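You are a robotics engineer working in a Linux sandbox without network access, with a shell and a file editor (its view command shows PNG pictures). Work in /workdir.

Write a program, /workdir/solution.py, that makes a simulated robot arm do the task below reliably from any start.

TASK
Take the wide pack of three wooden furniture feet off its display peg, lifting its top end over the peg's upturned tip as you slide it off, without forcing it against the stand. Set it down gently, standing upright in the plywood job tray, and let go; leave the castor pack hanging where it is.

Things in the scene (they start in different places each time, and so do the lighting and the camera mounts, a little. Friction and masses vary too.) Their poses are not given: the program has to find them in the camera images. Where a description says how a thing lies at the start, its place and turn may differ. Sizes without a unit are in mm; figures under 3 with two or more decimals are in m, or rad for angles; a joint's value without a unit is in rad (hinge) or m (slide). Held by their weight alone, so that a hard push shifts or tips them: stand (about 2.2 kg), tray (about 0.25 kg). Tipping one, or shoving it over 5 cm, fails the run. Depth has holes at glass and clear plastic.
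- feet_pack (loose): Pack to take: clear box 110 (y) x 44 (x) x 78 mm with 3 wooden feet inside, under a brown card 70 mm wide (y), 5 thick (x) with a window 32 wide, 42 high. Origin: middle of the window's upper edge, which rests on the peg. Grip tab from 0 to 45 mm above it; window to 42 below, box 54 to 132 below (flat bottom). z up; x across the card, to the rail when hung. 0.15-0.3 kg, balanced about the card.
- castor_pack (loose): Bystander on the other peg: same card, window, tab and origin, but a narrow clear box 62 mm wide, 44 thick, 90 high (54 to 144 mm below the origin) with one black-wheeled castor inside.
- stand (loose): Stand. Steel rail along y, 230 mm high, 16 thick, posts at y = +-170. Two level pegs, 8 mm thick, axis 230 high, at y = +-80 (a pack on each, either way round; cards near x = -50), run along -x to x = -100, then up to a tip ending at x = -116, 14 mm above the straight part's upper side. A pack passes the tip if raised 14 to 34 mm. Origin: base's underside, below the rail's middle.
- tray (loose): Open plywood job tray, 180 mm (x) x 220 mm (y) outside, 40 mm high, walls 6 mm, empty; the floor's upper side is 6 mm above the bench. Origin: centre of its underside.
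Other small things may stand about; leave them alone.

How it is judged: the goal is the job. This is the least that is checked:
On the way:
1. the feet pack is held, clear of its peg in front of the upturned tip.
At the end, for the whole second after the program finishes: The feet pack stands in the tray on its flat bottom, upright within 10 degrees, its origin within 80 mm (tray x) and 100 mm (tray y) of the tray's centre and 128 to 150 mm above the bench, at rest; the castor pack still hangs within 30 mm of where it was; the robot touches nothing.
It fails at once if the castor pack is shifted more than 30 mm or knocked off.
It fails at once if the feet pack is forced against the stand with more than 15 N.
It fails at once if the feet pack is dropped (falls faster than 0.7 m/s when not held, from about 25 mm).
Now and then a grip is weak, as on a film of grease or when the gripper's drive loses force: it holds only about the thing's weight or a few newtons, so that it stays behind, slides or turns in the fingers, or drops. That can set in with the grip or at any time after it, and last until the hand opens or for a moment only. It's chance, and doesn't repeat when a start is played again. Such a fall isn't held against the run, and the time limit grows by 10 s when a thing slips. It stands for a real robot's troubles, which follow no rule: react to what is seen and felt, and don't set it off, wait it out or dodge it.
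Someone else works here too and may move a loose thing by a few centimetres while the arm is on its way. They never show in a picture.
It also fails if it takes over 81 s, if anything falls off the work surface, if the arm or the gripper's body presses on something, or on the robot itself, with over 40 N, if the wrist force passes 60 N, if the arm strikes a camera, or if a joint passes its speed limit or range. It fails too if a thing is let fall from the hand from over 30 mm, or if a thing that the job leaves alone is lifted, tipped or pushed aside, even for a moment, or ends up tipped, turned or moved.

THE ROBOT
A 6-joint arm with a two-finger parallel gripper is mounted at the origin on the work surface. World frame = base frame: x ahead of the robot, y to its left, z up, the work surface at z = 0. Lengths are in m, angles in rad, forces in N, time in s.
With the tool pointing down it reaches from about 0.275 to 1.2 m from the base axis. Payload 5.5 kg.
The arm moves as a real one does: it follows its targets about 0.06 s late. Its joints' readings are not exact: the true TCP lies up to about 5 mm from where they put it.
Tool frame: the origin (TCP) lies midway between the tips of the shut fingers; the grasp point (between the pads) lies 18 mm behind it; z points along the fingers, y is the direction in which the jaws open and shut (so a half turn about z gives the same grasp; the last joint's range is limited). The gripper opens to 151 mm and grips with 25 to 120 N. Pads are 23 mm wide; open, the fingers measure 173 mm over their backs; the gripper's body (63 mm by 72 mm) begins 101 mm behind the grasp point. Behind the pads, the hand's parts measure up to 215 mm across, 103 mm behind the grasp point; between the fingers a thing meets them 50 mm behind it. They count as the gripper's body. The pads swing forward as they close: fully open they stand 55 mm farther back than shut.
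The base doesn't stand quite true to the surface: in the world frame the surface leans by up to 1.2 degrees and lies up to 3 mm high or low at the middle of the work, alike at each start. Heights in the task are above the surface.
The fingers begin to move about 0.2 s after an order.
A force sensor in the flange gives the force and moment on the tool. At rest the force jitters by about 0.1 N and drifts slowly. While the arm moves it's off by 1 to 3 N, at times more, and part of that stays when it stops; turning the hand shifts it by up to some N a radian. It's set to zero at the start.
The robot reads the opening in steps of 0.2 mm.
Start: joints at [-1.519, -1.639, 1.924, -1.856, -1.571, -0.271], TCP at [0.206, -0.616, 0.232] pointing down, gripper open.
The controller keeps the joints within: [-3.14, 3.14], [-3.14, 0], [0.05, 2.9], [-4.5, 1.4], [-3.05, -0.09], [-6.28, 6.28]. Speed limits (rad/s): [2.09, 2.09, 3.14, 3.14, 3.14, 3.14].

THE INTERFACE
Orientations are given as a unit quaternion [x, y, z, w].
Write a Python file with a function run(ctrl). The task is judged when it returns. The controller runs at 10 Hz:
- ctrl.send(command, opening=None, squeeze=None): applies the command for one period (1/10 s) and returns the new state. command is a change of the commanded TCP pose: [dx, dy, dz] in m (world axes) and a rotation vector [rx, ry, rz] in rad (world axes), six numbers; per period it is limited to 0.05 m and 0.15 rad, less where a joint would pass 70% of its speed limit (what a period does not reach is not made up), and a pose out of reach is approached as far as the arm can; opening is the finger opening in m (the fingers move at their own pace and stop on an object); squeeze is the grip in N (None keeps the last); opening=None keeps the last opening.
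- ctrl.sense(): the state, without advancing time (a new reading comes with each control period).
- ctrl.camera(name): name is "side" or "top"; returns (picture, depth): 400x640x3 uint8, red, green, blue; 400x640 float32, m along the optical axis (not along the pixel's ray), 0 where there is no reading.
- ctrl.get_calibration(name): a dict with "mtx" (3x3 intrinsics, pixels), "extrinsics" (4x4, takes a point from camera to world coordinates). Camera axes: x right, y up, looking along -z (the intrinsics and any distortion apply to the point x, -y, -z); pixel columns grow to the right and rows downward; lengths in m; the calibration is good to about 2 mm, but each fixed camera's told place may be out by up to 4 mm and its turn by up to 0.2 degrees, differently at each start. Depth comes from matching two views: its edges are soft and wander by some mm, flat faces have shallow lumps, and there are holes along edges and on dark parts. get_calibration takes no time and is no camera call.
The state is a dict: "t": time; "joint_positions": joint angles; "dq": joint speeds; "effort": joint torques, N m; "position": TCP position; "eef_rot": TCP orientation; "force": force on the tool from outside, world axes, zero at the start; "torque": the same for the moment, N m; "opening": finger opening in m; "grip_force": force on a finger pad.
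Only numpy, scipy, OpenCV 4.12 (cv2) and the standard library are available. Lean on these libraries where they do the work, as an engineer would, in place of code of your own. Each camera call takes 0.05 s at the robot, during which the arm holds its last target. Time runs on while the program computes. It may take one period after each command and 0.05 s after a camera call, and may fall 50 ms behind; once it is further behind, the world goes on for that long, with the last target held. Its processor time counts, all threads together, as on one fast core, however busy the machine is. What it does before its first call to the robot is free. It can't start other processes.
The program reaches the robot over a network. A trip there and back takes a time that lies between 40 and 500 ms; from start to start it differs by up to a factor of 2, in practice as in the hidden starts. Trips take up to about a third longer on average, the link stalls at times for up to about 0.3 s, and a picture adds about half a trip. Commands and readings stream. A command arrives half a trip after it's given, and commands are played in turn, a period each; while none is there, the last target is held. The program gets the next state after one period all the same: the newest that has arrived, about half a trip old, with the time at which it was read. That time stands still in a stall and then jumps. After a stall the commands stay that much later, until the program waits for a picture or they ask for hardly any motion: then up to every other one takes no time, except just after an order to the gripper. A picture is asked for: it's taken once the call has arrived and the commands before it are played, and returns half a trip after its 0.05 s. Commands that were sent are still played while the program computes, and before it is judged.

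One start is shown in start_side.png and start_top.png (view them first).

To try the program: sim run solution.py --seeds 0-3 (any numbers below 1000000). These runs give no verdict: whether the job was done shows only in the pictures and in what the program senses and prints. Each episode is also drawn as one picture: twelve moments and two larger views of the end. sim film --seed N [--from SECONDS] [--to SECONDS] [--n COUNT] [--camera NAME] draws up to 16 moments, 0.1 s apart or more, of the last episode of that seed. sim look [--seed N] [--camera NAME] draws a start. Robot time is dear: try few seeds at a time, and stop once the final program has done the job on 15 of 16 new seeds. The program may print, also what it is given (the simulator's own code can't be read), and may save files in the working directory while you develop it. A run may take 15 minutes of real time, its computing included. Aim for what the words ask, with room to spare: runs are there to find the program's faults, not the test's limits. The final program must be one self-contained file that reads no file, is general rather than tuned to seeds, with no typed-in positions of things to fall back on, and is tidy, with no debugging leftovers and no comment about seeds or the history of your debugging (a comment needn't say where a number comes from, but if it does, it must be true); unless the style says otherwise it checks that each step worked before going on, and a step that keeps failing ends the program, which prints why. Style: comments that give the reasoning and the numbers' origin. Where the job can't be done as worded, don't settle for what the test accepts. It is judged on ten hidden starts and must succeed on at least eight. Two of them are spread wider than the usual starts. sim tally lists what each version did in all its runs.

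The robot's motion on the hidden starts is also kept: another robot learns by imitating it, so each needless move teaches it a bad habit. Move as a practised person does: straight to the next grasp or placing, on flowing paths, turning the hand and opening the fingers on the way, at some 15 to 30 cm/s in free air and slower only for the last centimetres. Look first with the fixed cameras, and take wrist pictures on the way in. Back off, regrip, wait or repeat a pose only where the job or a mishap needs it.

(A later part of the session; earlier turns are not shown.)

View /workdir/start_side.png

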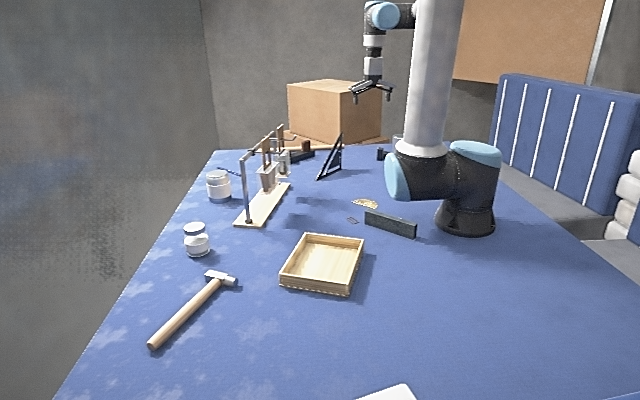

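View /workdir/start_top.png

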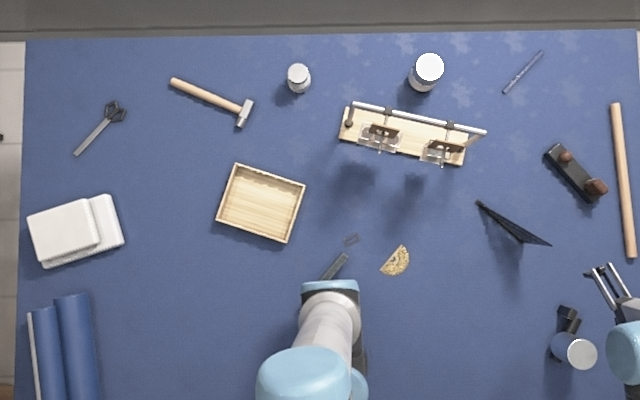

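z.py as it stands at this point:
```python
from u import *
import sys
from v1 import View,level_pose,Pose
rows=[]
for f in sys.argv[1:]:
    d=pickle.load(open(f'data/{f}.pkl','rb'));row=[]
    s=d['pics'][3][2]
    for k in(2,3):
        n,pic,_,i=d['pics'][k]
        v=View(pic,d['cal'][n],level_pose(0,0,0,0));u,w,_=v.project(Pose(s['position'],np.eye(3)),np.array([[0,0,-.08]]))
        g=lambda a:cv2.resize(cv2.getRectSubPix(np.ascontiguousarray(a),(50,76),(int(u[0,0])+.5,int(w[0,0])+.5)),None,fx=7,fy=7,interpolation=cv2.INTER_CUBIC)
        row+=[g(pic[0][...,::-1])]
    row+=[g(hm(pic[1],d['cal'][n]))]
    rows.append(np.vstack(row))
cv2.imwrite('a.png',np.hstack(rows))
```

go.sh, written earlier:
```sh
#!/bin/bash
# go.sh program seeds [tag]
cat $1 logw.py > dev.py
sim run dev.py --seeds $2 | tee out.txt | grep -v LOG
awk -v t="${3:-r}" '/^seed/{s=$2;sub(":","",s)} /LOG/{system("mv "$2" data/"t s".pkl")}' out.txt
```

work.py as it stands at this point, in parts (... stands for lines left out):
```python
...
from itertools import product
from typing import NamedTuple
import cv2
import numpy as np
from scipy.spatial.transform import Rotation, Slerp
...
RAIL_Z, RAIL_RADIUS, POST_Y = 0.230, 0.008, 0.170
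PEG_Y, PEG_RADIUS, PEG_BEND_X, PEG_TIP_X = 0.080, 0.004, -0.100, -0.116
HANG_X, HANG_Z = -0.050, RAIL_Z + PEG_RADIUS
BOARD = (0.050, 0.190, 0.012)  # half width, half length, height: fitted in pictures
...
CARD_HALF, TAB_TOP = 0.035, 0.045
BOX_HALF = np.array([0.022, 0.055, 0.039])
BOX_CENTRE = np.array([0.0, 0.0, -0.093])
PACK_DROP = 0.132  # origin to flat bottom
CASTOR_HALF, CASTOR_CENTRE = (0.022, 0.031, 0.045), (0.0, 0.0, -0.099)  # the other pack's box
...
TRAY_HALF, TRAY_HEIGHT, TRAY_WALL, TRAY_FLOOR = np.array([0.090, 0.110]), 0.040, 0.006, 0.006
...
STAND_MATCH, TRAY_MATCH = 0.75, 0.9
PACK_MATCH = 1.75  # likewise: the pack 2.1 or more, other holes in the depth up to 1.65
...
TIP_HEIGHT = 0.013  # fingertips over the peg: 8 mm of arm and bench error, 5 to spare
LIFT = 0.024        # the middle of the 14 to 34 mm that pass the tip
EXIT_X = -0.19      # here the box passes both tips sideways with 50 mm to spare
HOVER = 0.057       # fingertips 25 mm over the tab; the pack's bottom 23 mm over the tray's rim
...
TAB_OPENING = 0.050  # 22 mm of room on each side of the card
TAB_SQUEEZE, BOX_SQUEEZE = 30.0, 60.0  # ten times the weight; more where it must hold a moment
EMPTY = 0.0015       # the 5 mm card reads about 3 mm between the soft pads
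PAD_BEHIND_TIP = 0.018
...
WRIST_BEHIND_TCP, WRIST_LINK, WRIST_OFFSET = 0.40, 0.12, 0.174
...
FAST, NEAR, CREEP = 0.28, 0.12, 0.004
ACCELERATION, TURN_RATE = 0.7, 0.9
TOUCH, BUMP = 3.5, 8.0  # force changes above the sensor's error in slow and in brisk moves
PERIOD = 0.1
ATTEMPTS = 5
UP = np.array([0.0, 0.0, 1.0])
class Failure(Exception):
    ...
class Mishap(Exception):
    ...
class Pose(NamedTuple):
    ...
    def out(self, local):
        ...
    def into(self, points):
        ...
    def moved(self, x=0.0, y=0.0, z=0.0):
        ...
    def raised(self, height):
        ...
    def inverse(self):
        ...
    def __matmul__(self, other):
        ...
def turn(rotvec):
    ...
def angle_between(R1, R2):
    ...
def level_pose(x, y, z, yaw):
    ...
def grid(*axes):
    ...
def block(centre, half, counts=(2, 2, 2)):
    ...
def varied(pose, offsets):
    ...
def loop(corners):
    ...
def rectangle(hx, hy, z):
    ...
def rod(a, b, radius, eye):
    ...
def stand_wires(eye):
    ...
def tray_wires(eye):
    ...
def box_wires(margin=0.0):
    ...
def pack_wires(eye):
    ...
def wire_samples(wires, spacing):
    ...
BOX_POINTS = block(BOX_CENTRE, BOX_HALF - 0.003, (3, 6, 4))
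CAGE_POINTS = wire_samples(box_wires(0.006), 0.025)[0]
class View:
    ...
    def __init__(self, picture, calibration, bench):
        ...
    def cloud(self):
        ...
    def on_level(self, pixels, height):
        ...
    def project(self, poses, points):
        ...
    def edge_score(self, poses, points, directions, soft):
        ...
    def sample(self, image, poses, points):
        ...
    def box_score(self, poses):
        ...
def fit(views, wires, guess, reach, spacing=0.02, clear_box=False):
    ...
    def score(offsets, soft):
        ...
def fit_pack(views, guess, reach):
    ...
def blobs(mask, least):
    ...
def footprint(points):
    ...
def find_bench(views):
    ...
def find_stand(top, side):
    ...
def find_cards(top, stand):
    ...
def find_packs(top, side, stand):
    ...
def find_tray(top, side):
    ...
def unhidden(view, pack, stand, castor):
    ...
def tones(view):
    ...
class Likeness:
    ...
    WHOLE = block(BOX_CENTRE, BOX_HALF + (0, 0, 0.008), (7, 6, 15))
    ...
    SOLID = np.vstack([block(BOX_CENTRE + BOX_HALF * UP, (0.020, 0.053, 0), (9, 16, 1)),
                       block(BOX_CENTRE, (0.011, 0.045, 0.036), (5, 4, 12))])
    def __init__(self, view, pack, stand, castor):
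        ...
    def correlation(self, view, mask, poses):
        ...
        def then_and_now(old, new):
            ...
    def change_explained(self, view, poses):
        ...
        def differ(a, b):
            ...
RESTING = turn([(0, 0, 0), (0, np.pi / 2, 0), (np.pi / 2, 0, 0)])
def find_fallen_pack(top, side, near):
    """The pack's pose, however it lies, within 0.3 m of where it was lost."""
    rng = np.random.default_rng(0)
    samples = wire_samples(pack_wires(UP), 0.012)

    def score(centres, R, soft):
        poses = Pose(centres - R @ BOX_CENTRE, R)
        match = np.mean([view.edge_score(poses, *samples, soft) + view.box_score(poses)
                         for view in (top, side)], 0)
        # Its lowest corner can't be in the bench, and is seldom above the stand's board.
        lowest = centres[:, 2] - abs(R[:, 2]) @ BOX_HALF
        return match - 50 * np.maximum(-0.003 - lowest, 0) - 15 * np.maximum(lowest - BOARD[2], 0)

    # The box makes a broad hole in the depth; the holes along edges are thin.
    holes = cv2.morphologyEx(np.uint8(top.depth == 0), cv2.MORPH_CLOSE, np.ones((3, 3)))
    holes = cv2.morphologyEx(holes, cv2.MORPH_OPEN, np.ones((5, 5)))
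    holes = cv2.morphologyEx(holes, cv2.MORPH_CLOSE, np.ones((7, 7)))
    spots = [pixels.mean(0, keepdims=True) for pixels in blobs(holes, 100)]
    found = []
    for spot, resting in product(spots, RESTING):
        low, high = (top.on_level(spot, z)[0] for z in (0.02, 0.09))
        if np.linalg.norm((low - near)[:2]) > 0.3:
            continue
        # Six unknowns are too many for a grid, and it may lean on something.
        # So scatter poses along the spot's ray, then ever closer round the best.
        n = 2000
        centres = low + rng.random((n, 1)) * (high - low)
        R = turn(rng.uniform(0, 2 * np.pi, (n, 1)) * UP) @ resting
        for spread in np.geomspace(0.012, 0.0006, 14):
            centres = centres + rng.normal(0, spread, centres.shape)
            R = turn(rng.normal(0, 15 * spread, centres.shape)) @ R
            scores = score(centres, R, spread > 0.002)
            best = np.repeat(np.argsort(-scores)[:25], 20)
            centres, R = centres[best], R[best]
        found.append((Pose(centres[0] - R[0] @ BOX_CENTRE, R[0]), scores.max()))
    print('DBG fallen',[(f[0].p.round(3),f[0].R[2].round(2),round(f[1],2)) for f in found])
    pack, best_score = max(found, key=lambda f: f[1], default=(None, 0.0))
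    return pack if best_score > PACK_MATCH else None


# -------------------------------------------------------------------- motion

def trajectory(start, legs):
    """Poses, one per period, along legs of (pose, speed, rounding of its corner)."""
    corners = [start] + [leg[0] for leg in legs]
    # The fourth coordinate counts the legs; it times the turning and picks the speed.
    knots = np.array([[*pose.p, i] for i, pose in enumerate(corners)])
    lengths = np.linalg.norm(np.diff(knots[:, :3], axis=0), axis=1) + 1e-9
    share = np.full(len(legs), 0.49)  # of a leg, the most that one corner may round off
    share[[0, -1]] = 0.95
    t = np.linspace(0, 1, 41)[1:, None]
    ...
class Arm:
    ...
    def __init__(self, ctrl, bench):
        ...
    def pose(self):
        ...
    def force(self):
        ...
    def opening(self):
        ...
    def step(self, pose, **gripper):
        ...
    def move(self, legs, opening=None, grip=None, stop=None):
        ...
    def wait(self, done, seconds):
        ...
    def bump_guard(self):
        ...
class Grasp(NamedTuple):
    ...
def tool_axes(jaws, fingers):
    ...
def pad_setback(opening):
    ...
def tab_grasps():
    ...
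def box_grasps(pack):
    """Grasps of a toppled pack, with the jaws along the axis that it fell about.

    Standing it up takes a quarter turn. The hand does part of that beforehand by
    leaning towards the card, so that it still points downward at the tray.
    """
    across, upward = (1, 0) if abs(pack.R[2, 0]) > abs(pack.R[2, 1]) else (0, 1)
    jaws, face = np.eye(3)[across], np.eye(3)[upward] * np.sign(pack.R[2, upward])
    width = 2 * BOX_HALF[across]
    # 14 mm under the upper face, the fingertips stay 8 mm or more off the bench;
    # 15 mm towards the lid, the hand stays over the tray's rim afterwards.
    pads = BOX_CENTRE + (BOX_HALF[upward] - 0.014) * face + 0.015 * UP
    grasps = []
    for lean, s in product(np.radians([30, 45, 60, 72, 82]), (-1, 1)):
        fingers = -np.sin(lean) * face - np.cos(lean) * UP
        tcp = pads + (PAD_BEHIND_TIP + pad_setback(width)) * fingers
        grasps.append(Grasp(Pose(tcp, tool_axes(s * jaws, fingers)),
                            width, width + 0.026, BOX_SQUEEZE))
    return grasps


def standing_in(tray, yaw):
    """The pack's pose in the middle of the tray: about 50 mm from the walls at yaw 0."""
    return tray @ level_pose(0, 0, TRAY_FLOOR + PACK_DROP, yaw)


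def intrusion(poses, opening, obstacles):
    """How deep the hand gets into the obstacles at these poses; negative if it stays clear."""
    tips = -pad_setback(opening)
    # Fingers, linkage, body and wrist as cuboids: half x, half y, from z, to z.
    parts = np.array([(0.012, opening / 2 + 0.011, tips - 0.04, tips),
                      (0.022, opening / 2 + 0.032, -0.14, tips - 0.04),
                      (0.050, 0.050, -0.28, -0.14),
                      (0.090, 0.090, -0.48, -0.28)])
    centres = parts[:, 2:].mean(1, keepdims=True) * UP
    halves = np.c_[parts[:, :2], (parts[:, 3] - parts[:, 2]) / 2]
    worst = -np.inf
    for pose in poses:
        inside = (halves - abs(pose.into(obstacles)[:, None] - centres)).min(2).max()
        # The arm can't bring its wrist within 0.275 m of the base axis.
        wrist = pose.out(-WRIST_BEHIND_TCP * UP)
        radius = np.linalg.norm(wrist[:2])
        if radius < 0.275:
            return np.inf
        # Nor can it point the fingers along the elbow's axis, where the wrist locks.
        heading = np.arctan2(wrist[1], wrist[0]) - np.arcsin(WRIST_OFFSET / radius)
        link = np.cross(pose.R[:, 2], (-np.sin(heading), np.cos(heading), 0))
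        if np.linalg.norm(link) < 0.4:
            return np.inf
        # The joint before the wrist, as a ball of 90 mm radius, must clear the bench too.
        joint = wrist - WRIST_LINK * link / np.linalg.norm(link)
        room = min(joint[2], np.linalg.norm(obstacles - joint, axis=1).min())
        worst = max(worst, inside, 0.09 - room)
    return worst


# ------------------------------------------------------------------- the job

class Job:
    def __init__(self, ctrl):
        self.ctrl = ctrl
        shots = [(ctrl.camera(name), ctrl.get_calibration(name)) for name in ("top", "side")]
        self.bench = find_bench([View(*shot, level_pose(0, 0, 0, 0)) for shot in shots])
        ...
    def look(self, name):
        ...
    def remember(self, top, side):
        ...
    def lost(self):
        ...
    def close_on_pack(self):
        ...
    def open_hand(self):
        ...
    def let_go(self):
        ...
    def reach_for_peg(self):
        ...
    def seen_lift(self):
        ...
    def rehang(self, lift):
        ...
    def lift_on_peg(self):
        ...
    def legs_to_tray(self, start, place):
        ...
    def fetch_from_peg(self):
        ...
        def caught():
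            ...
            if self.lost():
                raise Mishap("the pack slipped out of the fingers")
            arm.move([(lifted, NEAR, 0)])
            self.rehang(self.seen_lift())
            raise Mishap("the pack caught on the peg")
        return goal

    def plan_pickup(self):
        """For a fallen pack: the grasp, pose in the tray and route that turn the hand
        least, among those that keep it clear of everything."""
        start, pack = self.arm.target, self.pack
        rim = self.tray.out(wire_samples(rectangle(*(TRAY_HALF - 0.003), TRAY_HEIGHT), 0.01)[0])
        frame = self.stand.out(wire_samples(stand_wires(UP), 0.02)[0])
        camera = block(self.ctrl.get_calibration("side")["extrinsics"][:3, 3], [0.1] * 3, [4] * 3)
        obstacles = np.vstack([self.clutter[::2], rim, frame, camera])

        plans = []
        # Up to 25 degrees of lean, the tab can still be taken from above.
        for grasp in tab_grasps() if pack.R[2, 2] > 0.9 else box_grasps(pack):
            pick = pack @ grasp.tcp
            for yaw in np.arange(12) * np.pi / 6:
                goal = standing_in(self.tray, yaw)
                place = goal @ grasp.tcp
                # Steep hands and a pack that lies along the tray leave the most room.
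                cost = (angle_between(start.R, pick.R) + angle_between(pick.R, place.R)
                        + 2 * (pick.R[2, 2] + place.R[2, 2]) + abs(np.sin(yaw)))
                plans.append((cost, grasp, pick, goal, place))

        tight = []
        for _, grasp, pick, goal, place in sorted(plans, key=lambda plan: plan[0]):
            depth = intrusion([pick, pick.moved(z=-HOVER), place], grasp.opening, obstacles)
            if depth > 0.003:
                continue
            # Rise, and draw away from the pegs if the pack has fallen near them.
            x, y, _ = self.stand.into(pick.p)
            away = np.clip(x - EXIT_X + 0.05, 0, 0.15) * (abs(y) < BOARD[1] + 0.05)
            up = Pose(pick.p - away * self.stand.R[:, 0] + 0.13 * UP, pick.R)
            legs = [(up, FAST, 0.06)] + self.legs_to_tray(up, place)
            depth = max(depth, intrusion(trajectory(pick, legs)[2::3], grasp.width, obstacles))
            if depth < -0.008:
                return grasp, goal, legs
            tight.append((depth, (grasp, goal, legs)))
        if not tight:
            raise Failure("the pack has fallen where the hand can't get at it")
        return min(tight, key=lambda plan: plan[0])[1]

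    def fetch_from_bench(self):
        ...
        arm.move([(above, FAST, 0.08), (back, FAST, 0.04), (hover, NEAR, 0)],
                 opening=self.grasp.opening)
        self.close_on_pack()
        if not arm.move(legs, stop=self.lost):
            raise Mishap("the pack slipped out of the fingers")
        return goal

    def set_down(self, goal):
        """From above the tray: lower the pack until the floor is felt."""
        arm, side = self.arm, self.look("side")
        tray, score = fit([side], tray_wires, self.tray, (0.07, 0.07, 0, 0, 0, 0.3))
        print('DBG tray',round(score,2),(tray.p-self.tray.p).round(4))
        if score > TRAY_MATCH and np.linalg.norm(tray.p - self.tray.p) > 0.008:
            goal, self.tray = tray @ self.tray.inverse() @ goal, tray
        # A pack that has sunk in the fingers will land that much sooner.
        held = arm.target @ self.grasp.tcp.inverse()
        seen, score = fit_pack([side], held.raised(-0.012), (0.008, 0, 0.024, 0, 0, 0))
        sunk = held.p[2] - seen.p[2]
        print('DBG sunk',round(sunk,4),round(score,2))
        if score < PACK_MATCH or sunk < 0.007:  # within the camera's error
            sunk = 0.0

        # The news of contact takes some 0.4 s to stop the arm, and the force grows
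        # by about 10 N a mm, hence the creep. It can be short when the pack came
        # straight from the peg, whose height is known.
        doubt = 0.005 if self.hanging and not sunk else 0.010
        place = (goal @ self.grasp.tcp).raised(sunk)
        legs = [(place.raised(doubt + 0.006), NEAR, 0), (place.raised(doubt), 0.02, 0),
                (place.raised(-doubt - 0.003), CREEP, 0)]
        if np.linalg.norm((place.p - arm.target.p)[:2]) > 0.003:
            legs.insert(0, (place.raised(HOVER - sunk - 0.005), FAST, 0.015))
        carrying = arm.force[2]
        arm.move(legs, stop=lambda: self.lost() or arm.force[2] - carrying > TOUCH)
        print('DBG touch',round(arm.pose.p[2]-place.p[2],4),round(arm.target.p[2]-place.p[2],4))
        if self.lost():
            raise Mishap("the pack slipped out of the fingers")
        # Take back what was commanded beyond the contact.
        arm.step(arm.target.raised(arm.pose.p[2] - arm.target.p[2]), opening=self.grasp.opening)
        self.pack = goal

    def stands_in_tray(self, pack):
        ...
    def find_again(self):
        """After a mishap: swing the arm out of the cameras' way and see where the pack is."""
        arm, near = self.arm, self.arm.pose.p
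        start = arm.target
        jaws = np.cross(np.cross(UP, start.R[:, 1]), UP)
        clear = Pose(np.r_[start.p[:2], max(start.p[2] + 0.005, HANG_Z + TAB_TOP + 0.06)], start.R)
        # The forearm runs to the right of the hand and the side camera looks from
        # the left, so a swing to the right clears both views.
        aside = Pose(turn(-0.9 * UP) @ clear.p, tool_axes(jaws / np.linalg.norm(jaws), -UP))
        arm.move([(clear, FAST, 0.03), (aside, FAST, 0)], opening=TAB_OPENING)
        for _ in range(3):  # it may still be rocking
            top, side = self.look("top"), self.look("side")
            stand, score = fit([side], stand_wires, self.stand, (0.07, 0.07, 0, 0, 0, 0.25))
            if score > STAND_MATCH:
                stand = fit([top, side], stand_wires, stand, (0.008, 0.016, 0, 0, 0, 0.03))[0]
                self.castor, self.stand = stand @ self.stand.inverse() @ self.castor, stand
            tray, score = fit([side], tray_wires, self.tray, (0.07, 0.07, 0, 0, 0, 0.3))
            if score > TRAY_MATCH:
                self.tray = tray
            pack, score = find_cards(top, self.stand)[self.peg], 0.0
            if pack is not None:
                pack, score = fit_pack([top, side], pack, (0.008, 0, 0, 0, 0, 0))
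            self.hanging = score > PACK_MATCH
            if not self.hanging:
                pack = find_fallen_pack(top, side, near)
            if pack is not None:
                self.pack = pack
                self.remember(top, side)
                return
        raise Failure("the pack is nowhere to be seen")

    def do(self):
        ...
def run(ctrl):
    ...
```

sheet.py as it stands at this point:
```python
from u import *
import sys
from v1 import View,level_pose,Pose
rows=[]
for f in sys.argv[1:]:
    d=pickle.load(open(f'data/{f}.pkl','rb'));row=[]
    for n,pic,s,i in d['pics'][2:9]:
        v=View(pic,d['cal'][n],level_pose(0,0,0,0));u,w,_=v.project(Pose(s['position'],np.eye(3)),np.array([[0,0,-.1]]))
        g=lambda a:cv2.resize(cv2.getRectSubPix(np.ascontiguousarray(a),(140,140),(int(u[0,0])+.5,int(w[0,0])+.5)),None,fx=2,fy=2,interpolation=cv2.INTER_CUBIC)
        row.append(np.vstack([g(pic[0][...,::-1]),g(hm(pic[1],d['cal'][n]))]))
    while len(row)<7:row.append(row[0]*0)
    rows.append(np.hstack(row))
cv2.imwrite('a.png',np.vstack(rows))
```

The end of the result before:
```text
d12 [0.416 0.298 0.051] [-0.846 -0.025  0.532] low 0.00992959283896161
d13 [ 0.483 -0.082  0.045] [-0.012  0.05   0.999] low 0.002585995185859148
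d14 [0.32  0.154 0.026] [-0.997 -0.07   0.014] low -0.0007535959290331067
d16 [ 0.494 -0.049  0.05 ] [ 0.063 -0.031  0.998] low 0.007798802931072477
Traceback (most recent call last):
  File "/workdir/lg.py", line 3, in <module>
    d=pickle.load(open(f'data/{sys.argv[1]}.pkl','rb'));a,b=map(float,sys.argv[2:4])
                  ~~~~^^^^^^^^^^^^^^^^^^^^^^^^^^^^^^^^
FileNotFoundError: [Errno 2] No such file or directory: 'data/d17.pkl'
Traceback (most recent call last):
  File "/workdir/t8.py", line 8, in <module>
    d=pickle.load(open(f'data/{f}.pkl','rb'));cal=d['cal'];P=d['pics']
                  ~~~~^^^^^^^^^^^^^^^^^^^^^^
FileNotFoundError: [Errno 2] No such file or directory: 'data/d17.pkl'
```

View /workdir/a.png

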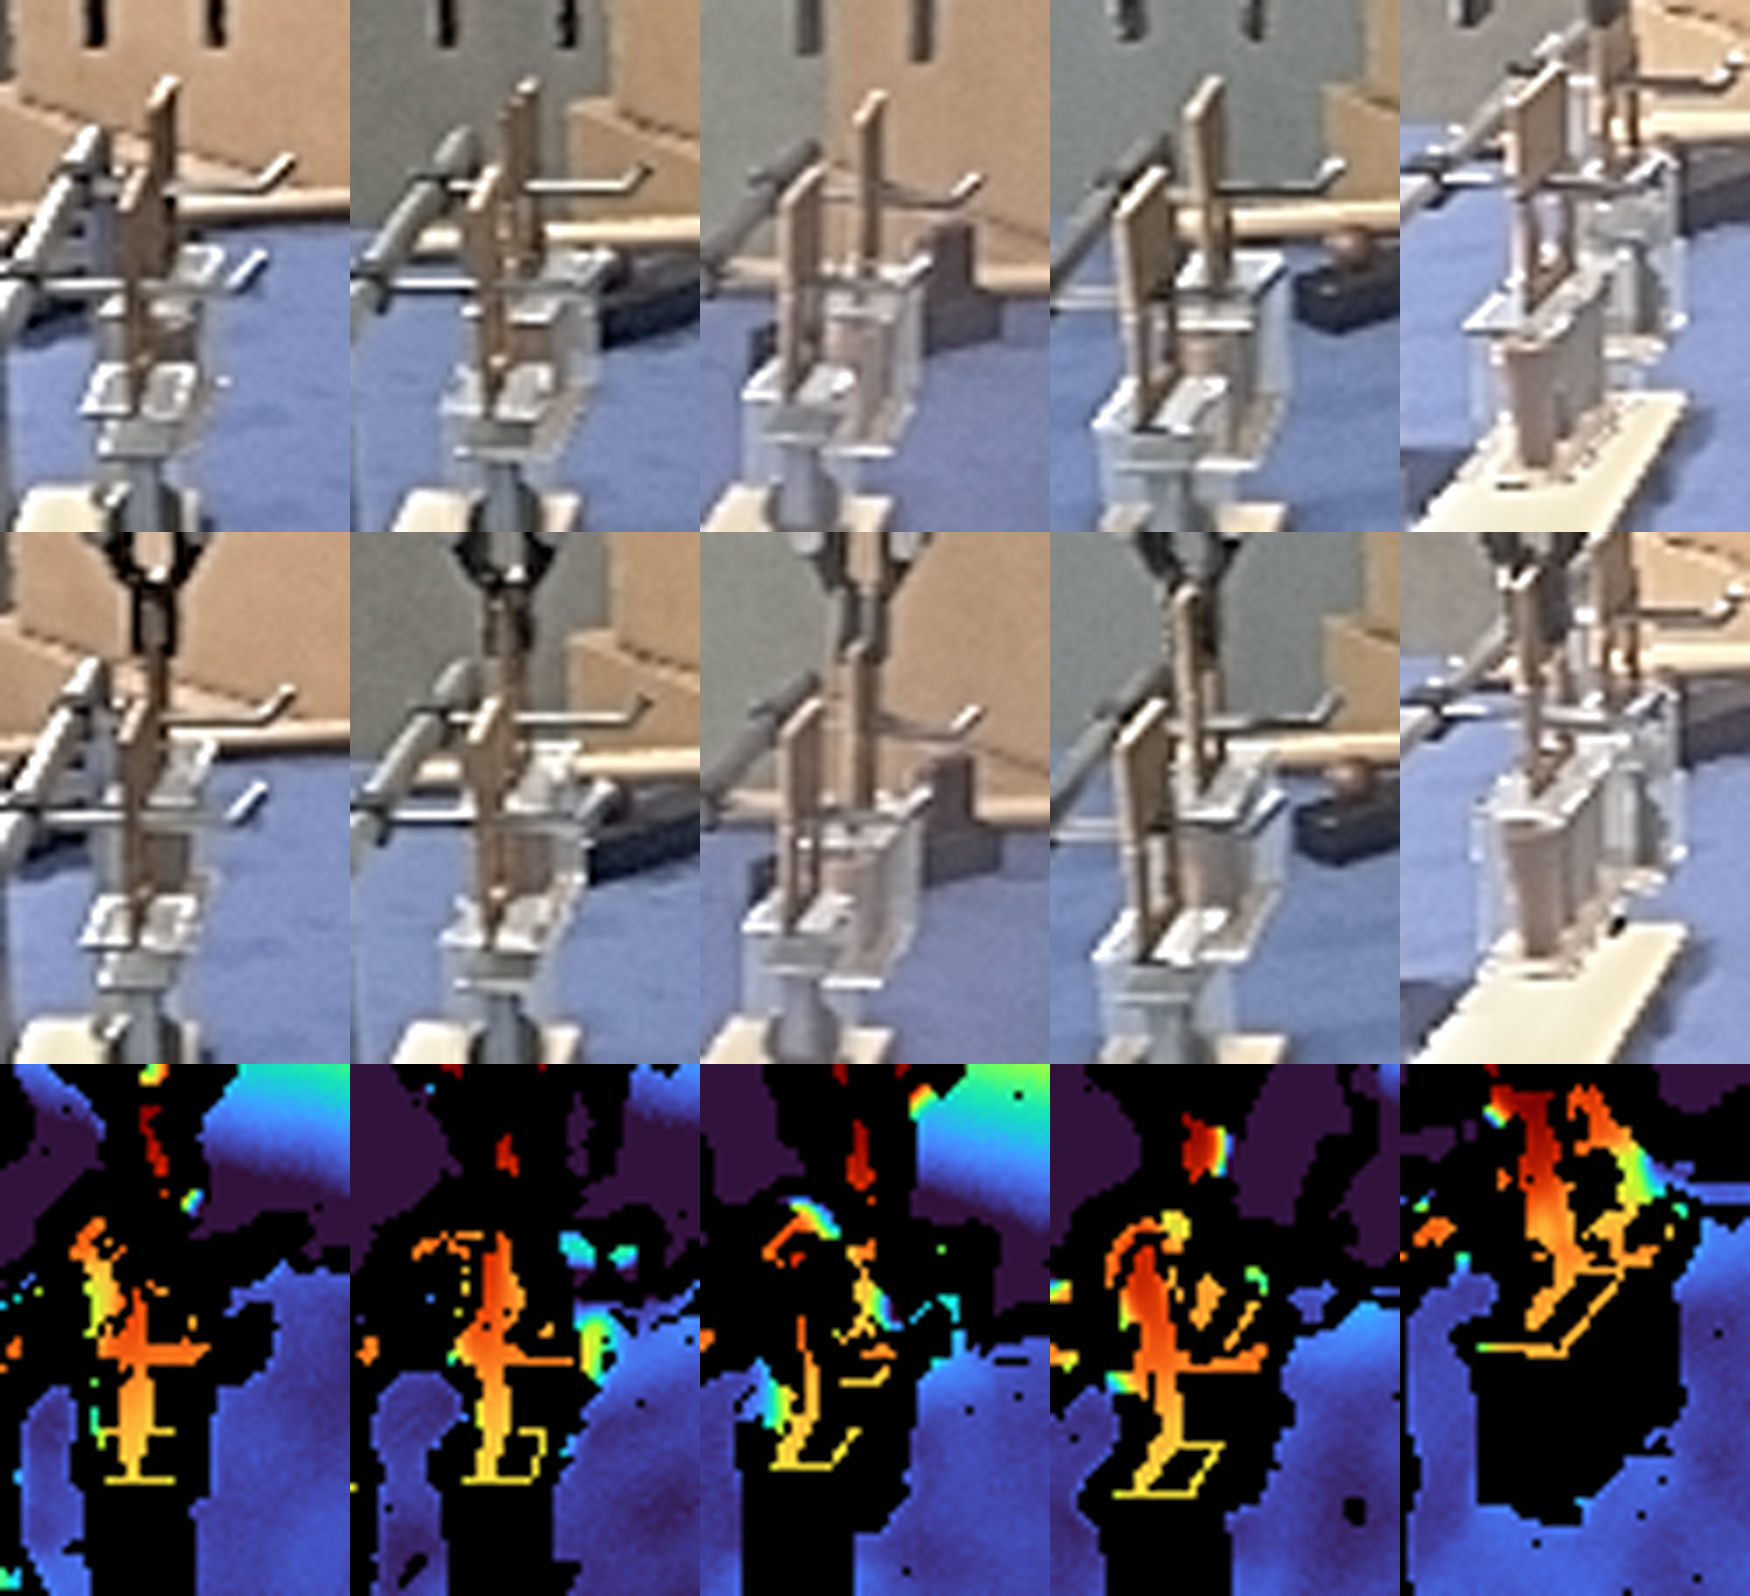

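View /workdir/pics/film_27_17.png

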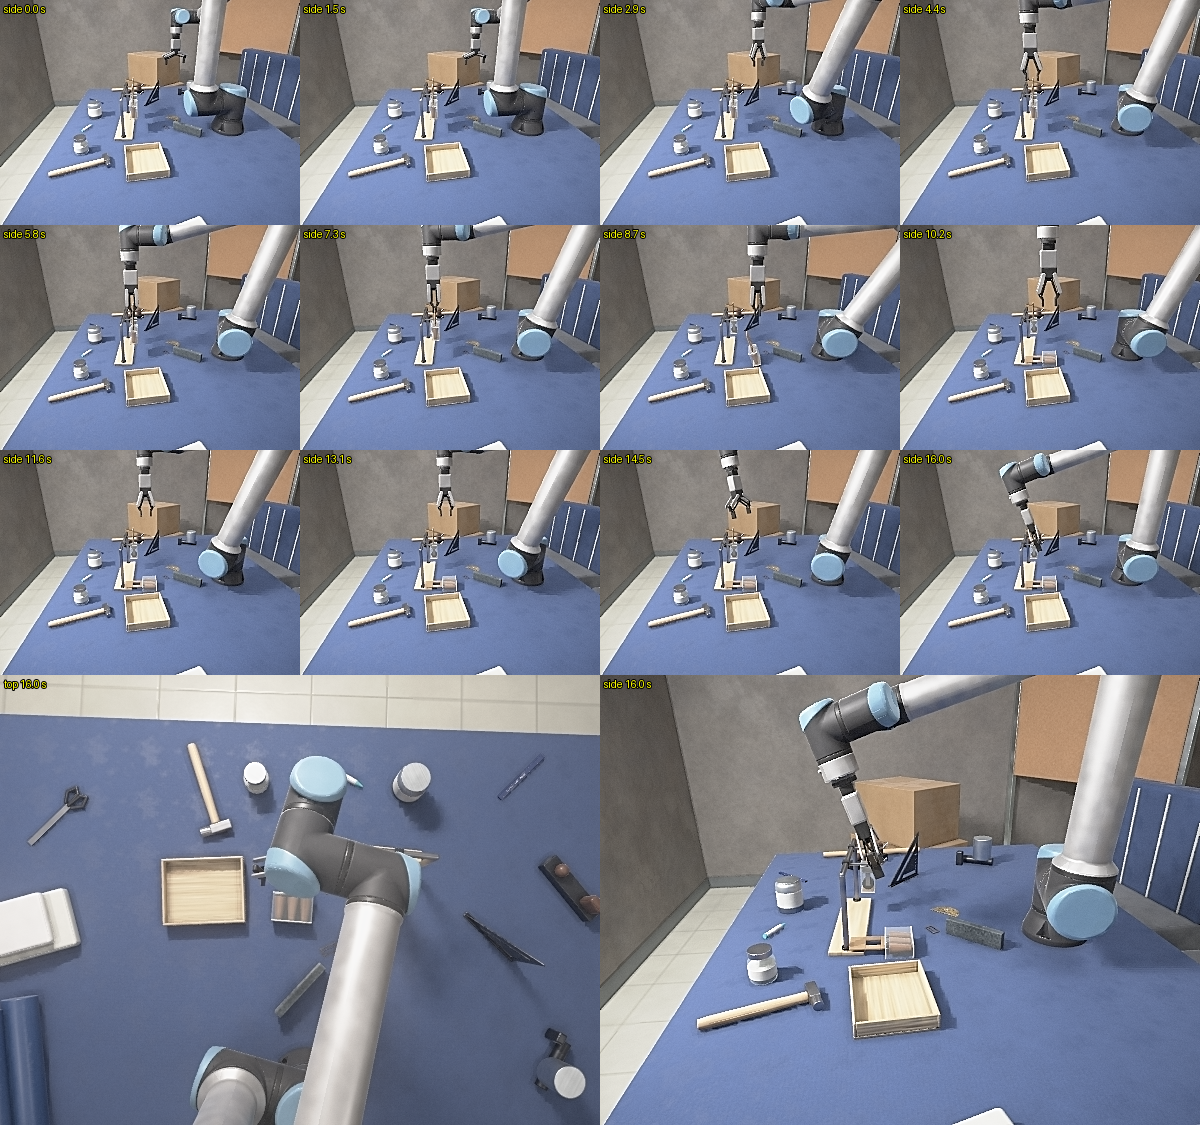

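```bash
cd /workdir; python3 - <<'E'
s=open('work.py').read()
def rep(a,b):
    global s
    assert s.count(a)==1,a
    s=s.replace(a,b)
def span(a,b,n):
    global s
    i=s.index(a);j=s.index(b,i);s=s[:i]+n+s[j:]
rep('''    return pack if best_score > PACK_MATCH else None
''','''    return pack if best_score > PACK_MATCH else None


def settled(pack, tray):
    """A pack seen within 6 degrees and 10 mm of lying on a face does lie on it."""
    axis = abs(pack.R[2]).argmax()
    tilt = np.cross(pack.R[:, axis] * np.sign(pack.R[2, axis]), UP)
    centre = pack.out(BOX_CENTRE)
    height = BOX_HALF[axis] + TRAY_FLOOR * (abs(tray.into(centre)[:2]) < TRAY_HALF).all()
    if np.linalg.norm(tilt) > 0.1 or abs(centre[2] - height) > 0.010:
        return pack
    R = turn(tilt) @ pack.R
    return Pose(np.r_[centre[:2], height] - R @ BOX_CENTRE, R)
''')
rep('''                self.pack = pack
''','''                self.pack = settled(pack, self.tray)
''')
span('def intrusion','# ------------------------------------------------------------------- the job','''def has_room(poses, opening, obstacles):
    """Can the arm take all these TCP poses? Obstacles are balls: rows of x, y, z, radius."""
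    tips = -pad_setback(opening)
    # Fingers, linkage, body and wrist as cuboids: half x, half y, from z, to z.
    # What the description leaves open is a generous guess from the pictures.
    parts = np.array([(0.012, opening / 2 + 0.011, tips - 0.04, tips),
                      (0.022, opening / 2 + 0.032, -0.14, tips - 0.04),
                      (0.045, 0.050, -0.28, -0.14),
                      (0.060, 0.060, -0.47, -0.28)])
    centres = parts[:, 2:].mean(1, keepdims=True) * UP
    halves = np.c_[parts[:, :2], (parts[:, 3] - parts[:, 2]) / 2]
    points, radii = obstacles[:, :3], obstacles[:, 3]
    for pose in poses:
        # The arm can't bring its wrist within 0.275 m of the base axis.
        wrist = pose.out(-WRIST_BEHIND_TCP * UP)
        reach = np.linalg.norm(wrist[:2])
        if reach < 0.275:
            return False
        # Nor can it point the fingers along the elbow's axis, where the wrist locks.
        heading = np.arctan2(wrist[1], wrist[0]) - np.arcsin(WRIST_OFFSET / reach)
        link = np.cross(pose.R[:, 2], (-np.sin(heading), np.cos(heading), 0))
        if np.linalg.norm(link) < 0.4:
            return False
        # The joint before the wrist counts as a ball of 90 mm radius.
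        joint = wrist - WRIST_LINK * link / np.linalg.norm(link)
        if min(joint[2], (np.linalg.norm(points - joint, axis=1) - radii).min()) < 0.09:
            return False
        if ((abs(pose.into(points) - centres[:, None]) - halves[:, None]).max(2) < radii).any():
            return False
    return True


''')
span('    def plan_pickup','    def set_down','''    def obstacles(self):
        """What the hand must keep clear of, each point with its safety distance."""
        tips = [((PEG_BEND_X, y, RAIL_Z), (PEG_TIP_X, y, HANG_Z + 0.010)) for y in (-PEG_Y, PEG_Y)]
        rim = rectangle(*(TRAY_HALF - TRAY_WALL / 2), TRAY_HEIGHT - TRAY_WALL / 2)
        in_tray = (abs(self.tray.into(self.clutter)[:, :2]) < TRAY_HALF + 0.015).all(1)
        groups = [(self.clutter[~in_tray], 0.006),
                  (self.tray.out(wire_samples(rim, 0.01)[0]), 0.005),
                  (self.stand.out(wire_samples(stand_wires(UP) + tips, 0.02)[0]), 0.018),
                  (self.castor.out(block((0, 0, -0.05), (0.022, CARD_HALF, 0.095), (2, 3, 7))), 0.018),
                  (np.asarray(self.ctrl.get_calibration("side")["extrinsics"])[None, :3, 3], 0.15)]
        return np.vstack([np.c_[points, np.full(len(points), radius)] for points, radius in groups])

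    def plan_pickup(self):
        """For a fallen pack: a grasp, its pose in the tray, and the legs in and out.

        Of the plans with room all the way, the one that turns and leans the hand least.
        """
        start, pack, obstacles = self.arm.target, self.pack, self.obstacles()
        # Where the pegs overhang the pack, the hand comes and goes in front of them.
        detours = [-distance * self.stand.R[:, 0] for distance in (0.0, 0.05, 0.10)]

        def first_free(origin, routes, opening):
            return next((legs for legs in routes
                         if has_room(trajectory(origin, legs), opening, obstacles)), None)

        def way_in(pick, detour):
            hover, back = pick.moved(z=-HOVER), pick.moved(z=-HOVER - 0.03)
            above = Pose(np.r_[(back.p + detour)[:2], start.p[2]], pick.R)
            return [(above, FAST, 0.06), (back, FAST, 0.03), (hover, NEAR, 0)]

        def way_out(pick, place, detour):
            up = Pose(pick.p + detour + 0.13 * UP, pick.R)
            return [(pick.raised(0.05), FAST, 0.03), (up, FAST, 0.04)] + self.legs_to_tray(up, place)

        plans = []
        # Up to 25 degrees of lean, the tab can still be taken from above.
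        for grasp in tab_grasps() if pack.R[2, 2] > 0.9 else box_grasps(pack):
            pick = pack @ grasp.tcp
            if not has_room([pick], grasp.opening, obstacles):
                continue
            legs_in = first_free(start, (way_in(pick, d) for d in detours), grasp.opening)
            for yaw in np.arange(12) * np.pi / 6 if legs_in else []:
                goal = standing_in(self.tray, yaw)
                place = goal @ grasp.tcp
                cost = (angle_between(start.R, pick.R) + angle_between(pick.R, place.R)
                        + 2 * (pick.R[2, 2] + place.R[2, 2]) + abs(np.sin(yaw)))
                plans.append((cost, grasp, goal, legs_in))

        for _, grasp, goal, legs_in in sorted(plans, key=lambda plan: plan[0]):
            pick, place = pack @ grasp.tcp, goal @ grasp.tcp
            if has_room([place, place.moved(z=-HOVER)], grasp.opening, obstacles):
                legs_out = first_free(pick, (way_out(pick, place, d) for d in detours), grasp.width)
                if legs_out:
                    return grasp, goal, legs_in, legs_out
        raise Failure("the pack has fallen where the hand can't get at it")

    def fetch_from_bench(self):
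        """Pick the fallen pack up and bring it over the tray. Returns its pose-to-be there."""
        self.grasp, goal, legs_in, legs_out = self.plan_pickup()
        print('DBG plan',legs_in[-1][0].p.round(3),legs_in[-1][0].R[:,2].round(2),(goal@self.grasp.tcp).R[:,2].round(2))
        self.arm.move(legs_in, opening=self.grasp.opening)
        self.close_on_pack()
        if not self.arm.move(legs_out, stop=self.lost):
            raise Mishap("the pack slipped out of the fingers")
        return goal

''')
rep("not sunk else 0.010","not sunk else 0.012")
open('work.py','w').write(s)
E
cat > t9.py <<'E'
import pickle,sys,work,time
from work import *
np.set_printoptions(suppress=True,precision=2,linewidth=220)
work.print=lambda *a:None
for f in sys.argv[1:]:
    d=pickle.load(open(f'data/{f}.pkl','rb'));P=d['pics'];k=[i for i,p in enumerate(P) if p[0]=='top'][1]
    class C:
        q=[P[0],P[1],P[k],P[k+1]];s=[s for c,o,s in d['log'] if s['opening']<.0015][0]
        def camera(s,n):return s.q.pop(0)[1]
        def get_calibration(s,n):return d['cal'][n]
        def sense(s):return s.s
        def send(s,*a,**k):pass
    j=Job(C());j.find_again();print(f,j.hanging,j.pack.out(BOX_CENTRE)*1000,j.pack.R[2],len(j.obstacles()))
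    def tr():
        t=time.process_time()
        try:g,goal,a,b=j.plan_pickup();r='%2d'%round(np.degrees(np.arccos(-g.tcp.R[2,2])))
        except Failure:r='--'
        return r+'/%.1f'%(time.process_time()-t)
    print(tr(),[has_room([j.pack@g.tcp],g.opening,j.obstacles()) for g in box_grasps(j.pack)[::2]],[round(np.linalg.norm((j.pack@g.tcp).out(-.4*UP)[:2]),3) for g in box_grasps(j.pack)[::2]])
    for y in(0,.15):
        c=j.stand.out([-.19,y,.022]);o=[]
        for yaw in np.arange(8)*np.pi/4:
            R=j.stand.R@turn(yaw*UP)@RESTING[1];j.pack=Pose(c-R@BOX_CENTRE,R);o.append(tr())
        print('  ',c,*o)
E
OPENBLAS_NUM_THREADS=1 python3 t9.py d12 d13 d14 d15 d16
```

```text
d12 False [415.68 297.51  50.65] [-0.85 -0.02  0.53] 2177
45/0.2 [False, True, True, True, True] [np.float64(0.381), np.float64(0.439), np.float64(0.51), np.float64(0.571), np.float64(0.622)]
   [ 0.38 -0.12  0.02] --/0.0 --/0.0 --/0.0 72/0.2 --/0.1 45/0.4 30/0.7 --/0.0
   [0.4  0.03 0.02] --/0.0 --/0.0 60/0.3 --/0.1 --/0.1 72/0.2 --/0.0 --/0.0
d13 False [483.5  -81.95  39.  ] [-0.  0.  1.] 2148
 0/0.1 [True, True, True, True, False] [np.float64(0.571), np.float64(0.616), np.float64(0.655), np.float64(0.677), np.float64(0.688)]
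   [ 0.5  -0.16  0.02] --/0.0 --/0.0 --/0.0 72/0.2 60/0.2 60/0.3 30/0.7 --/0.0
   [ 0.51 -0.01  0.02] --/0.0 --/0.0 60/0.4 72/0.2 72/0.1 60/0.4 --/0.0 --/0.0
d14 False [319.73 154.37  22.  ] [-1. -0.  0.] 2500
--/0.0 [False, False, False, False, False] [np.float64(0.096), np.float64(0.12), np.float64(0.175), np.float64(0.236), np.float64(0.293)]
   [ 0.41 -0.08  0.02] --/0.0 --/0.0 --/0.4 --/0.5 --/0.5 45/0.5 --/0.0 --/0.0
   [0.38 0.06 0.02] --/0.0 72/0.9 60/0.3 --/0.1 --/0.1 60/0.3 --/0.3 --/0.0
d15 False [408.52 260.64  41.37] [-0.98 -0.22  0.01] 2113
--/0.1 [False, False, False, False, True] [np.float64(0.243), np.float64(0.252), np.float64(0.29), np.float64(0.339), np.float64(0.389)]
   [ 0.42 -0.07  0.02] --/0.0 --/0.0 --/0.4 72/0.2 --/0.1 72/0.4 --/0.0 --/0.0
   [0.45 0.08 0.02] --/0.0 --/0.0 --/0.0 --/0.0 --/0.0 --/0.0 --/0.4 --/0.0
d16 False [494.4  -49.39  49.81] [ 0.06 -0.03  1.  ] 2068
 0/0.1 [False, False, False, False, False] [np.float64(0.664), np.float64(0.742), np.float64(0.803), np.float64(0.838), np.float64(0.856)]
   [ 0.49 -0.14  0.02] --/0.0 --/0.0 --/0.0 72/0.2 60/0.2 60/0.3 30/0.7 --/0.0
   [0.51 0.01 0.02] --/0.0 --/0.0 45/0.4 72/0.1 82/0.1 60/0.4 --/0.0 --/0.0
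```

```bash
cd /workdir; python3 - <<'E'
s=open('work.py').read()
def rep(a,b):
    global s
    assert s.count(a)==1,a
    s=s.replace(a,b)
def span(a,b,n):
    global s
    i=s.index(a);j=s.index(b,i);s=s[:i]+n+s[j:]
rep("[30, 45, 60, 72, 82]","[30, 45, 60, 72, 90, 108]")
rep("width + 0.026","width + 0.022")
rep("[0]), 0.005),","[0]), TRAY_WALL / 2),")
rep('''    leaning towards the card, so that it still points downward at the tray.
''','''    leaning towards the card, so that it still points downward at the tray. The
    angles are from the card; the last two can only lay the pack down elsewhere.
''')
rep('''def has_room''','''def lying_in(tray):
    """The pack on its face in the tray, its card just over the rim that is farther
    from the robot. From there, there is room to stand it up."""
    outward = np.sign(tray.R[:, 0] @ tray.p)
    R = turn([0, outward * np.radians(81), 0])
    centre = np.array([-0.01 * outward, 0, TRAY_FLOOR + abs(R[2]) @ BOX_HALF])
    return tray @ Pose(centre - R @ BOX_CENTRE, R)


def has_room''')
span('''            for yaw in np.arange(12) * np.pi / 6 if''','''        for _, grasp, goal, legs_in''','''            for goal, dislike in goals if legs_in else []:
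                place = goal @ grasp.tcp
                cost = (angle_between(start.R, pick.R) + angle_between(pick.R, place.R)
                        + 2 * (pick.R[2, 2] + place.R[2, 2]) + dislike)
                if place.R[2, 2] < -0.25:  # a flatter hand would touch the bench
                    plans.append((cost, grasp, goal, legs_in))

''')
rep('''        plans = []
''','''        # Best along the tray. Laying it down, on either face, is the last resort.
        goals = [(standing_in(self.tray, yaw), abs(np.sin(yaw))) for yaw in np.arange(12) * np.pi / 6]
        goals += [(lying_in(self.tray) @ level_pose(0, 0, 0, yaw), 10) for yaw in (0, np.pi)]
        plans = []
''')
span("def settled","    if np.linalg.norm(tilt)",'''def settled(pack, tray, stand):
    """A pack seen within 6 degrees and 14 mm of lying on a face does lie on it."""
    axis = abs(pack.R[2]).argmax()
    tilt = np.cross(pack.R[:, axis] * np.sign(pack.R[2, axis]), UP)
    centre = pack.out(BOX_CENTRE)
    height = (BOX_HALF[axis] + TRAY_FLOOR * (abs(tray.into(centre)[:2]) < TRAY_HALF).all()
              + BOARD[2] * (abs(stand.into(centre)[:2]) < BOARD[:2]).all())
''')
rep("height) > 0.010","height) > 0.014")
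rep("settled(pack, self.tray)","settled(pack, self.tray, self.stand)")
rep("return [(above, FAST, 0.06), (back,","return [(above, FAST, 0.06), (back,")
open('work.py','w').write(s)
E
sed -i "s/r='%2d'%round(np.degrees(np.arccos(-g.tcp.R\[2,2\])))/r='%2d'%round(np.degrees(np.arccos(-g.tcp.R[2,2])))+'LS'[int(goal.R[2,2]>.9)]/" t9.py
OPENBLAS_NUM_THREADS=1 python3 t9.py d12 d13 d14 d15 d16
cat work.py drop.py > wd.py; ./go.sh wd.py 14,15,17,18 d | cut -c1-200
```

```text
d12 False [415.68 297.51  50.65] [-0.85 -0.02  0.53] 2177
45S/0.3 [False, True, True, True, True, True] [np.float64(0.381), np.float64(0.439), np.float64(0.51), np.float64(0.571), np.float64(0.661), np.float64(0.738)]
   [ 0.38 -0.12  0.02] 90L/0.2 --/0.2 --/0.1 72S/0.2 90L/0.1 45S/0.4 30S/0.6 --/0.1
   [0.4  0.03 0.02] 90L/0.1 --/0.1 60S/0.3 90L/0.1 90L/0.1 72S/0.2 --/0.0 90L/0.1
d13 False [483.5  -81.95  39.  ] [-0.  0.  1.] 2148
 0S/0.1 [True, True, True, True, False, False] [np.float64(0.571), np.float64(0.616), np.float64(0.655), np.float64(0.677), np.float64(0.69), np.float64(0.677)]
   [ 0.5  -0.16  0.02] 90L/0.1 108L/0.3 --/0.2 72S/0.2 60S/0.2 60S/0.4 45S/0.6 108L/0.1
   [ 0.51 -0.01  0.02] 90L/0.1 108L/0.1 60S/0.4 72S/0.2 72S/0.1 60S/0.4 --/0.0 90L/0.1
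d14 False [319.73 154.37  22.  ] [-1. -0.  0.] 2500
90L/0.2 [False, False, False, False, True, True] [np.float64(0.096), np.float64(0.12), np.float64(0.175), np.float64(0.236), np.float64(0.341), np.float64(0.448)]
   [ 0.41 -0.08  0.02] 90L/0.2 108L/0.1 90L/0.3 --/0.5 90L/0.5 45S/0.5 --/0.2 --/0.2
   [0.38 0.06 0.02] 90L/0.1 72S/1.0 60S/0.5 90L/0.1 90L/0.1 60S/0.5 90L/0.3 90L/0.1
d15 False [408.52 260.64  41.37] [-0.98 -0.22  0.01] 2113
90L/0.1 [False, False, False, False, True, True] [np.float64(0.243), np.float64(0.252), np.float64(0.29), np.float64(0.339), np.float64(0.433), np.float64(0.536)]
   [ 0.42 -0.07  0.02] 90L/0.1 --/0.1 90L/0.3 72S/0.3 90L/0.2 72S/0.4 --/0.0 --/0.2
   [0.45 0.08 0.02] --/0.0 --/0.0 --/0.0 --/0.0 --/0.0 --/0.0 90L/0.4 --/0.0
d16 False [494.4  -49.39  39.  ] [ 0. -0.  1.] 2068
 0S/0.1 [False, False, False, False, False, False] [np.float64(0.685), np.float64(0.759), np.float64(0.816), np.float64(0.847), np.float64(0.865), np.float64(0.847)]
   [ 0.49 -0.14  0.02] 90L/0.1 108L/0.3 --/0.1 72S/0.2 60S/0.2 60S/0.4 45S/0.6 108L/0.1
   [0.51 0.01 0.02] 90L/0.1 108L/0.1 45S/0.4 72S/0.1 90L/0.1 60S/0.4 --/0.0 90L/0.1
seed 14: ran (45.98 s, 1.31 s of it while the program computed)
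  peaks (forces smoothed over 0.04 s; joint_speed as a share of its limit): {'wrist_N': 48.39, 'joint_speed': 0.44}
  printed:
    DBG packs [(array([-0.057, -0.08 ]), np.float64(1.69)), (array([-0.054,  0.08 ]), np.float64(2.5))]
    DBG stand 1.26 [-0.0001  0.0002  0.    ]
    DBG slide 0.0 1.0
    DBG lift [0.004 0.022] 3.85 0.024
    INJECT 7.8917 [0.39 0.03 0.27]
    Looking again: the pack slipped out of the fingers.
    DBG fallen [(array([0.575, 0.007, 0.155]), array([-0.07, -0.47,  0.88]), np.float64(1.52)), (array([0.542, 0.095, 0.027]), array([-0.73, -0.56, -0.39]), np.float64(1.13)), (array([0.574, 0.129, 0.
    DBG plan [0.305 0.153 0.047] [-0.  0. -1.] [ 0.15 -0.04 -0.99]
    DBG tray 1.21 [0. 0. 0.]
    DBG sunk 0.0044 2.44
    DBG touch 0.0008 -0.0005
    DBG final 1.69 [-0.081 -0.017  0.052]
    Looking again: the pack is not seen standing in the tray.
    DBG fallen [(array([0.474, 0.326, 0.129]), array([ 0.53, -0.2 ,  0.82]), np.float64(1.92)), (array([0.52 , 0.335, 0.041]), array([-0.97,  0.25, -0.05]), np.float64(2.41)), (array([0.519, 0.329, 0.
    DBG plan [0.453 0.347 0.066] [-0.47  0.35 -0.81] [ 0.84 -0.23 -0.5 ]
    DBG tray 1.21 [-0.0004  0.0004  0.    ]
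    DBG sunk -0.002 1.67
    DBG touch 0.0044 0.0031
    DBG final 2.14 [-0.022  0.002  0.138]
    Done: the feet pack stands in the tray.
seed 15: ran (44.94 s, 1.36 s of it while the program computed)
  peaks (forces smoothed over 0.04 s; joint_speed as a share of its limit): {'wrist_N': 42.97, 'joint_speed': 0.44}
  printed:
    DBG packs [(array([-0.058, -0.08 ]), np.float64(1.85)), (array([-0.054,  0.08 ]), np.float64(2.37))]
    DBG stand 1.26 [-0.0005  0.0002  0.    ]
    DBG slide -0.0001 0.97
    DBG lift [0.004 0.022] 4.11 0.024
    INJECT 8.1833 [0.44 0.1  0.27]
    DBG tray 1.48 [-0.0024  0.0061  0.    ]
    DBG sunk 0.0423 0.93
    DBG touch 0.057 0.0536
    Looking again: the pack slipped out of the fingers.
    DBG fallen [(array([ 0.652, -0.   ,  0.147]), array([ 0.  , -0.07,  1.  ]), np.float64(1.43)), (array([0.647, 0.059, 0.154]), array([-0.01,  0.34,  0.94]), np.float64(1.32)), (array([ 0.629, -0.06
    DBG plan [0.394 0.255 0.067] [-0.02  0.22 -0.98] [ 0.16 -0.01 -0.99]
    DBG tray 1.27 [0.0001 0.0012 0.    ]
    DBG sunk 0.002 1.92
    DBG touch 0.0211 0.0135
    DBG final 2.25 [-0.083 -0.006  0.042]
    Looking again: the pack is not seen standing in the tray.
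    DBG fallen [(array([0.557, 0.052, 0.144]), array([ 0.02, -0.67,  0.74]), np.float64(0.81)), (array([ 0.542, -0.104,  0.064]), array([-0.09, -1.  ,  0.02]), np.float64(0.81)), (array([ 0.544, -0.09
    DBG plan [0.454 0.219 0.06 ] [-0.47  0.2  -0.86] [ 0.71 -0.49 -0.5 ]
    DBG tray 1.41 [0.0006 0.0015 0.    ]
    DBG sunk 0.0035 1.76
    DBG touch -0.0012 -0.0025
    DBG final 2.04 [-0.006 -0.006  0.138]
    Done: the feet pack stands in the tray.
seed 17: ran (46.72 s, 1.24 s of it while the program computed)
  peaks (forces smoothed over 0.04 s; joint_speed as a share of its limit): {'wrist_N': 19.87, 'joint_speed': 0.38}
  printed:
    DBG packs [(array([-0.053, -0.08 ]), np.float64(1.66)), (array([-0.062,  0.08 ]), np.float64(2.23))]
    DBG stand 1.14 [-0.     -0.0003  0.    ]
    DBG slide -0.0005 0.99
    DBG lift [0.   0.02] 3.19 0.026000000000000002
    INJECT 7.9167 [ 0.47 -0.02  0.27]
    Looking again: the pack slipped out of the fingers.
    DBG fallen [(array([ 0.641, -0.09 ,  0.152]), array([-0.02, -0.38,  0.92]), np.float64(1.56)), (array([0.602, 0.034, 0.023]), array([-0.99,  0.03, -0.14]), np.float64(1.1)), (array([0.633, 0.024, 
    DBG plan [0.479 0.054 0.046] [ 0.31 -0.02 -0.95] [ 0.45  0.03 -0.89]
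    DBG tray 1.19 [0. 0. 0.]
    DBG sunk 0.002 1.92
    DBG touch 0.0002 -0.0013
    DBG final 2.04 [0.082 0.012 0.047]
    Looking again: the pack is not seen standing in the tray.
    DBG fallen [(array([0.541, 0.285, 0.137]), array([ 0.42, -0.19,  0.89]), np.float64(1.91)), (array([0.594, 0.309, 0.042]), array([-0.99,  0.14,  0.06]), np.float64(2.34)), (array([0.592, 0.301, 0.
    DBG plan [0.53  0.301 0.054] [-0.84 -0.   -0.55] [ 0.5   0.03 -0.87]
    DBG tray 1.33 [0. 0. 0.]
    DBG sunk -0.0033 1.93
    DBG touch 0.0002 -0.0013
    DBG final 2.32 [ 0.    -0.004  0.138]
    Done: the feet pack stands in the tray.
seed 18: ran (26.53 s, 0.83 s of it while the program computed)
  peaks (forces smoothed over 0.04 s; joint_speed as a share of its limit): {'wrist_N': 20.36, 'joint_speed': 0.63}; upsets: ['tray was moved 35 mm at 18.2 s']
  printed:
    DBG packs [(array([-0.055, -0.08 ]), np.float64(1.81)), (array([-0.049,  0.08 ]), np.float64(2.3))]
    DBG stand 1.25 [-0.0003  0.0002  0.    ]
    DBG slide 0.0003 0.98
    DBG lift [0.    0.022] 4.92 0.024
    INJECT 7.8917 [0.43 0.   0.27]
    Looking again: the pack slipped out of the fingers.
    DBG fallen [(array([0.602, 0.001, 0.151]), array([0.11, 0.1 , 0.99]), np.float64(1.4)), (array([ 0.569, -0.055,  0.031]), array([-0.99,  0.1 , -0.05]), np.float64(1.05)), (array([ 0.599, -0.07 ,  
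    DBG plan [0.394 0.005 0.127] [ 0.04  0.5  -0.87] [ 0.2  -0.84 -0.5 ]
    DBG tray 1.21 [0.0313 0.0166 0.    ]
    DBG sunk -0.0007 2.11
    DBG touch 0.0022 0.0009
    DBG final 2.01 [-0.003  0.011  0.138]
    Done: the feet pack stands in the tray.
seed 14 drawn, picture: /workdir/pics/film_31_14.png
seed 15 drawn, picture: /workdir/pics/film_31_15.png
seed 17 drawn, picture: /workdir/pics/film_31_17.png
seed 18 drawn, picture: /workdir/pics/film_31_18.png
4 run
```

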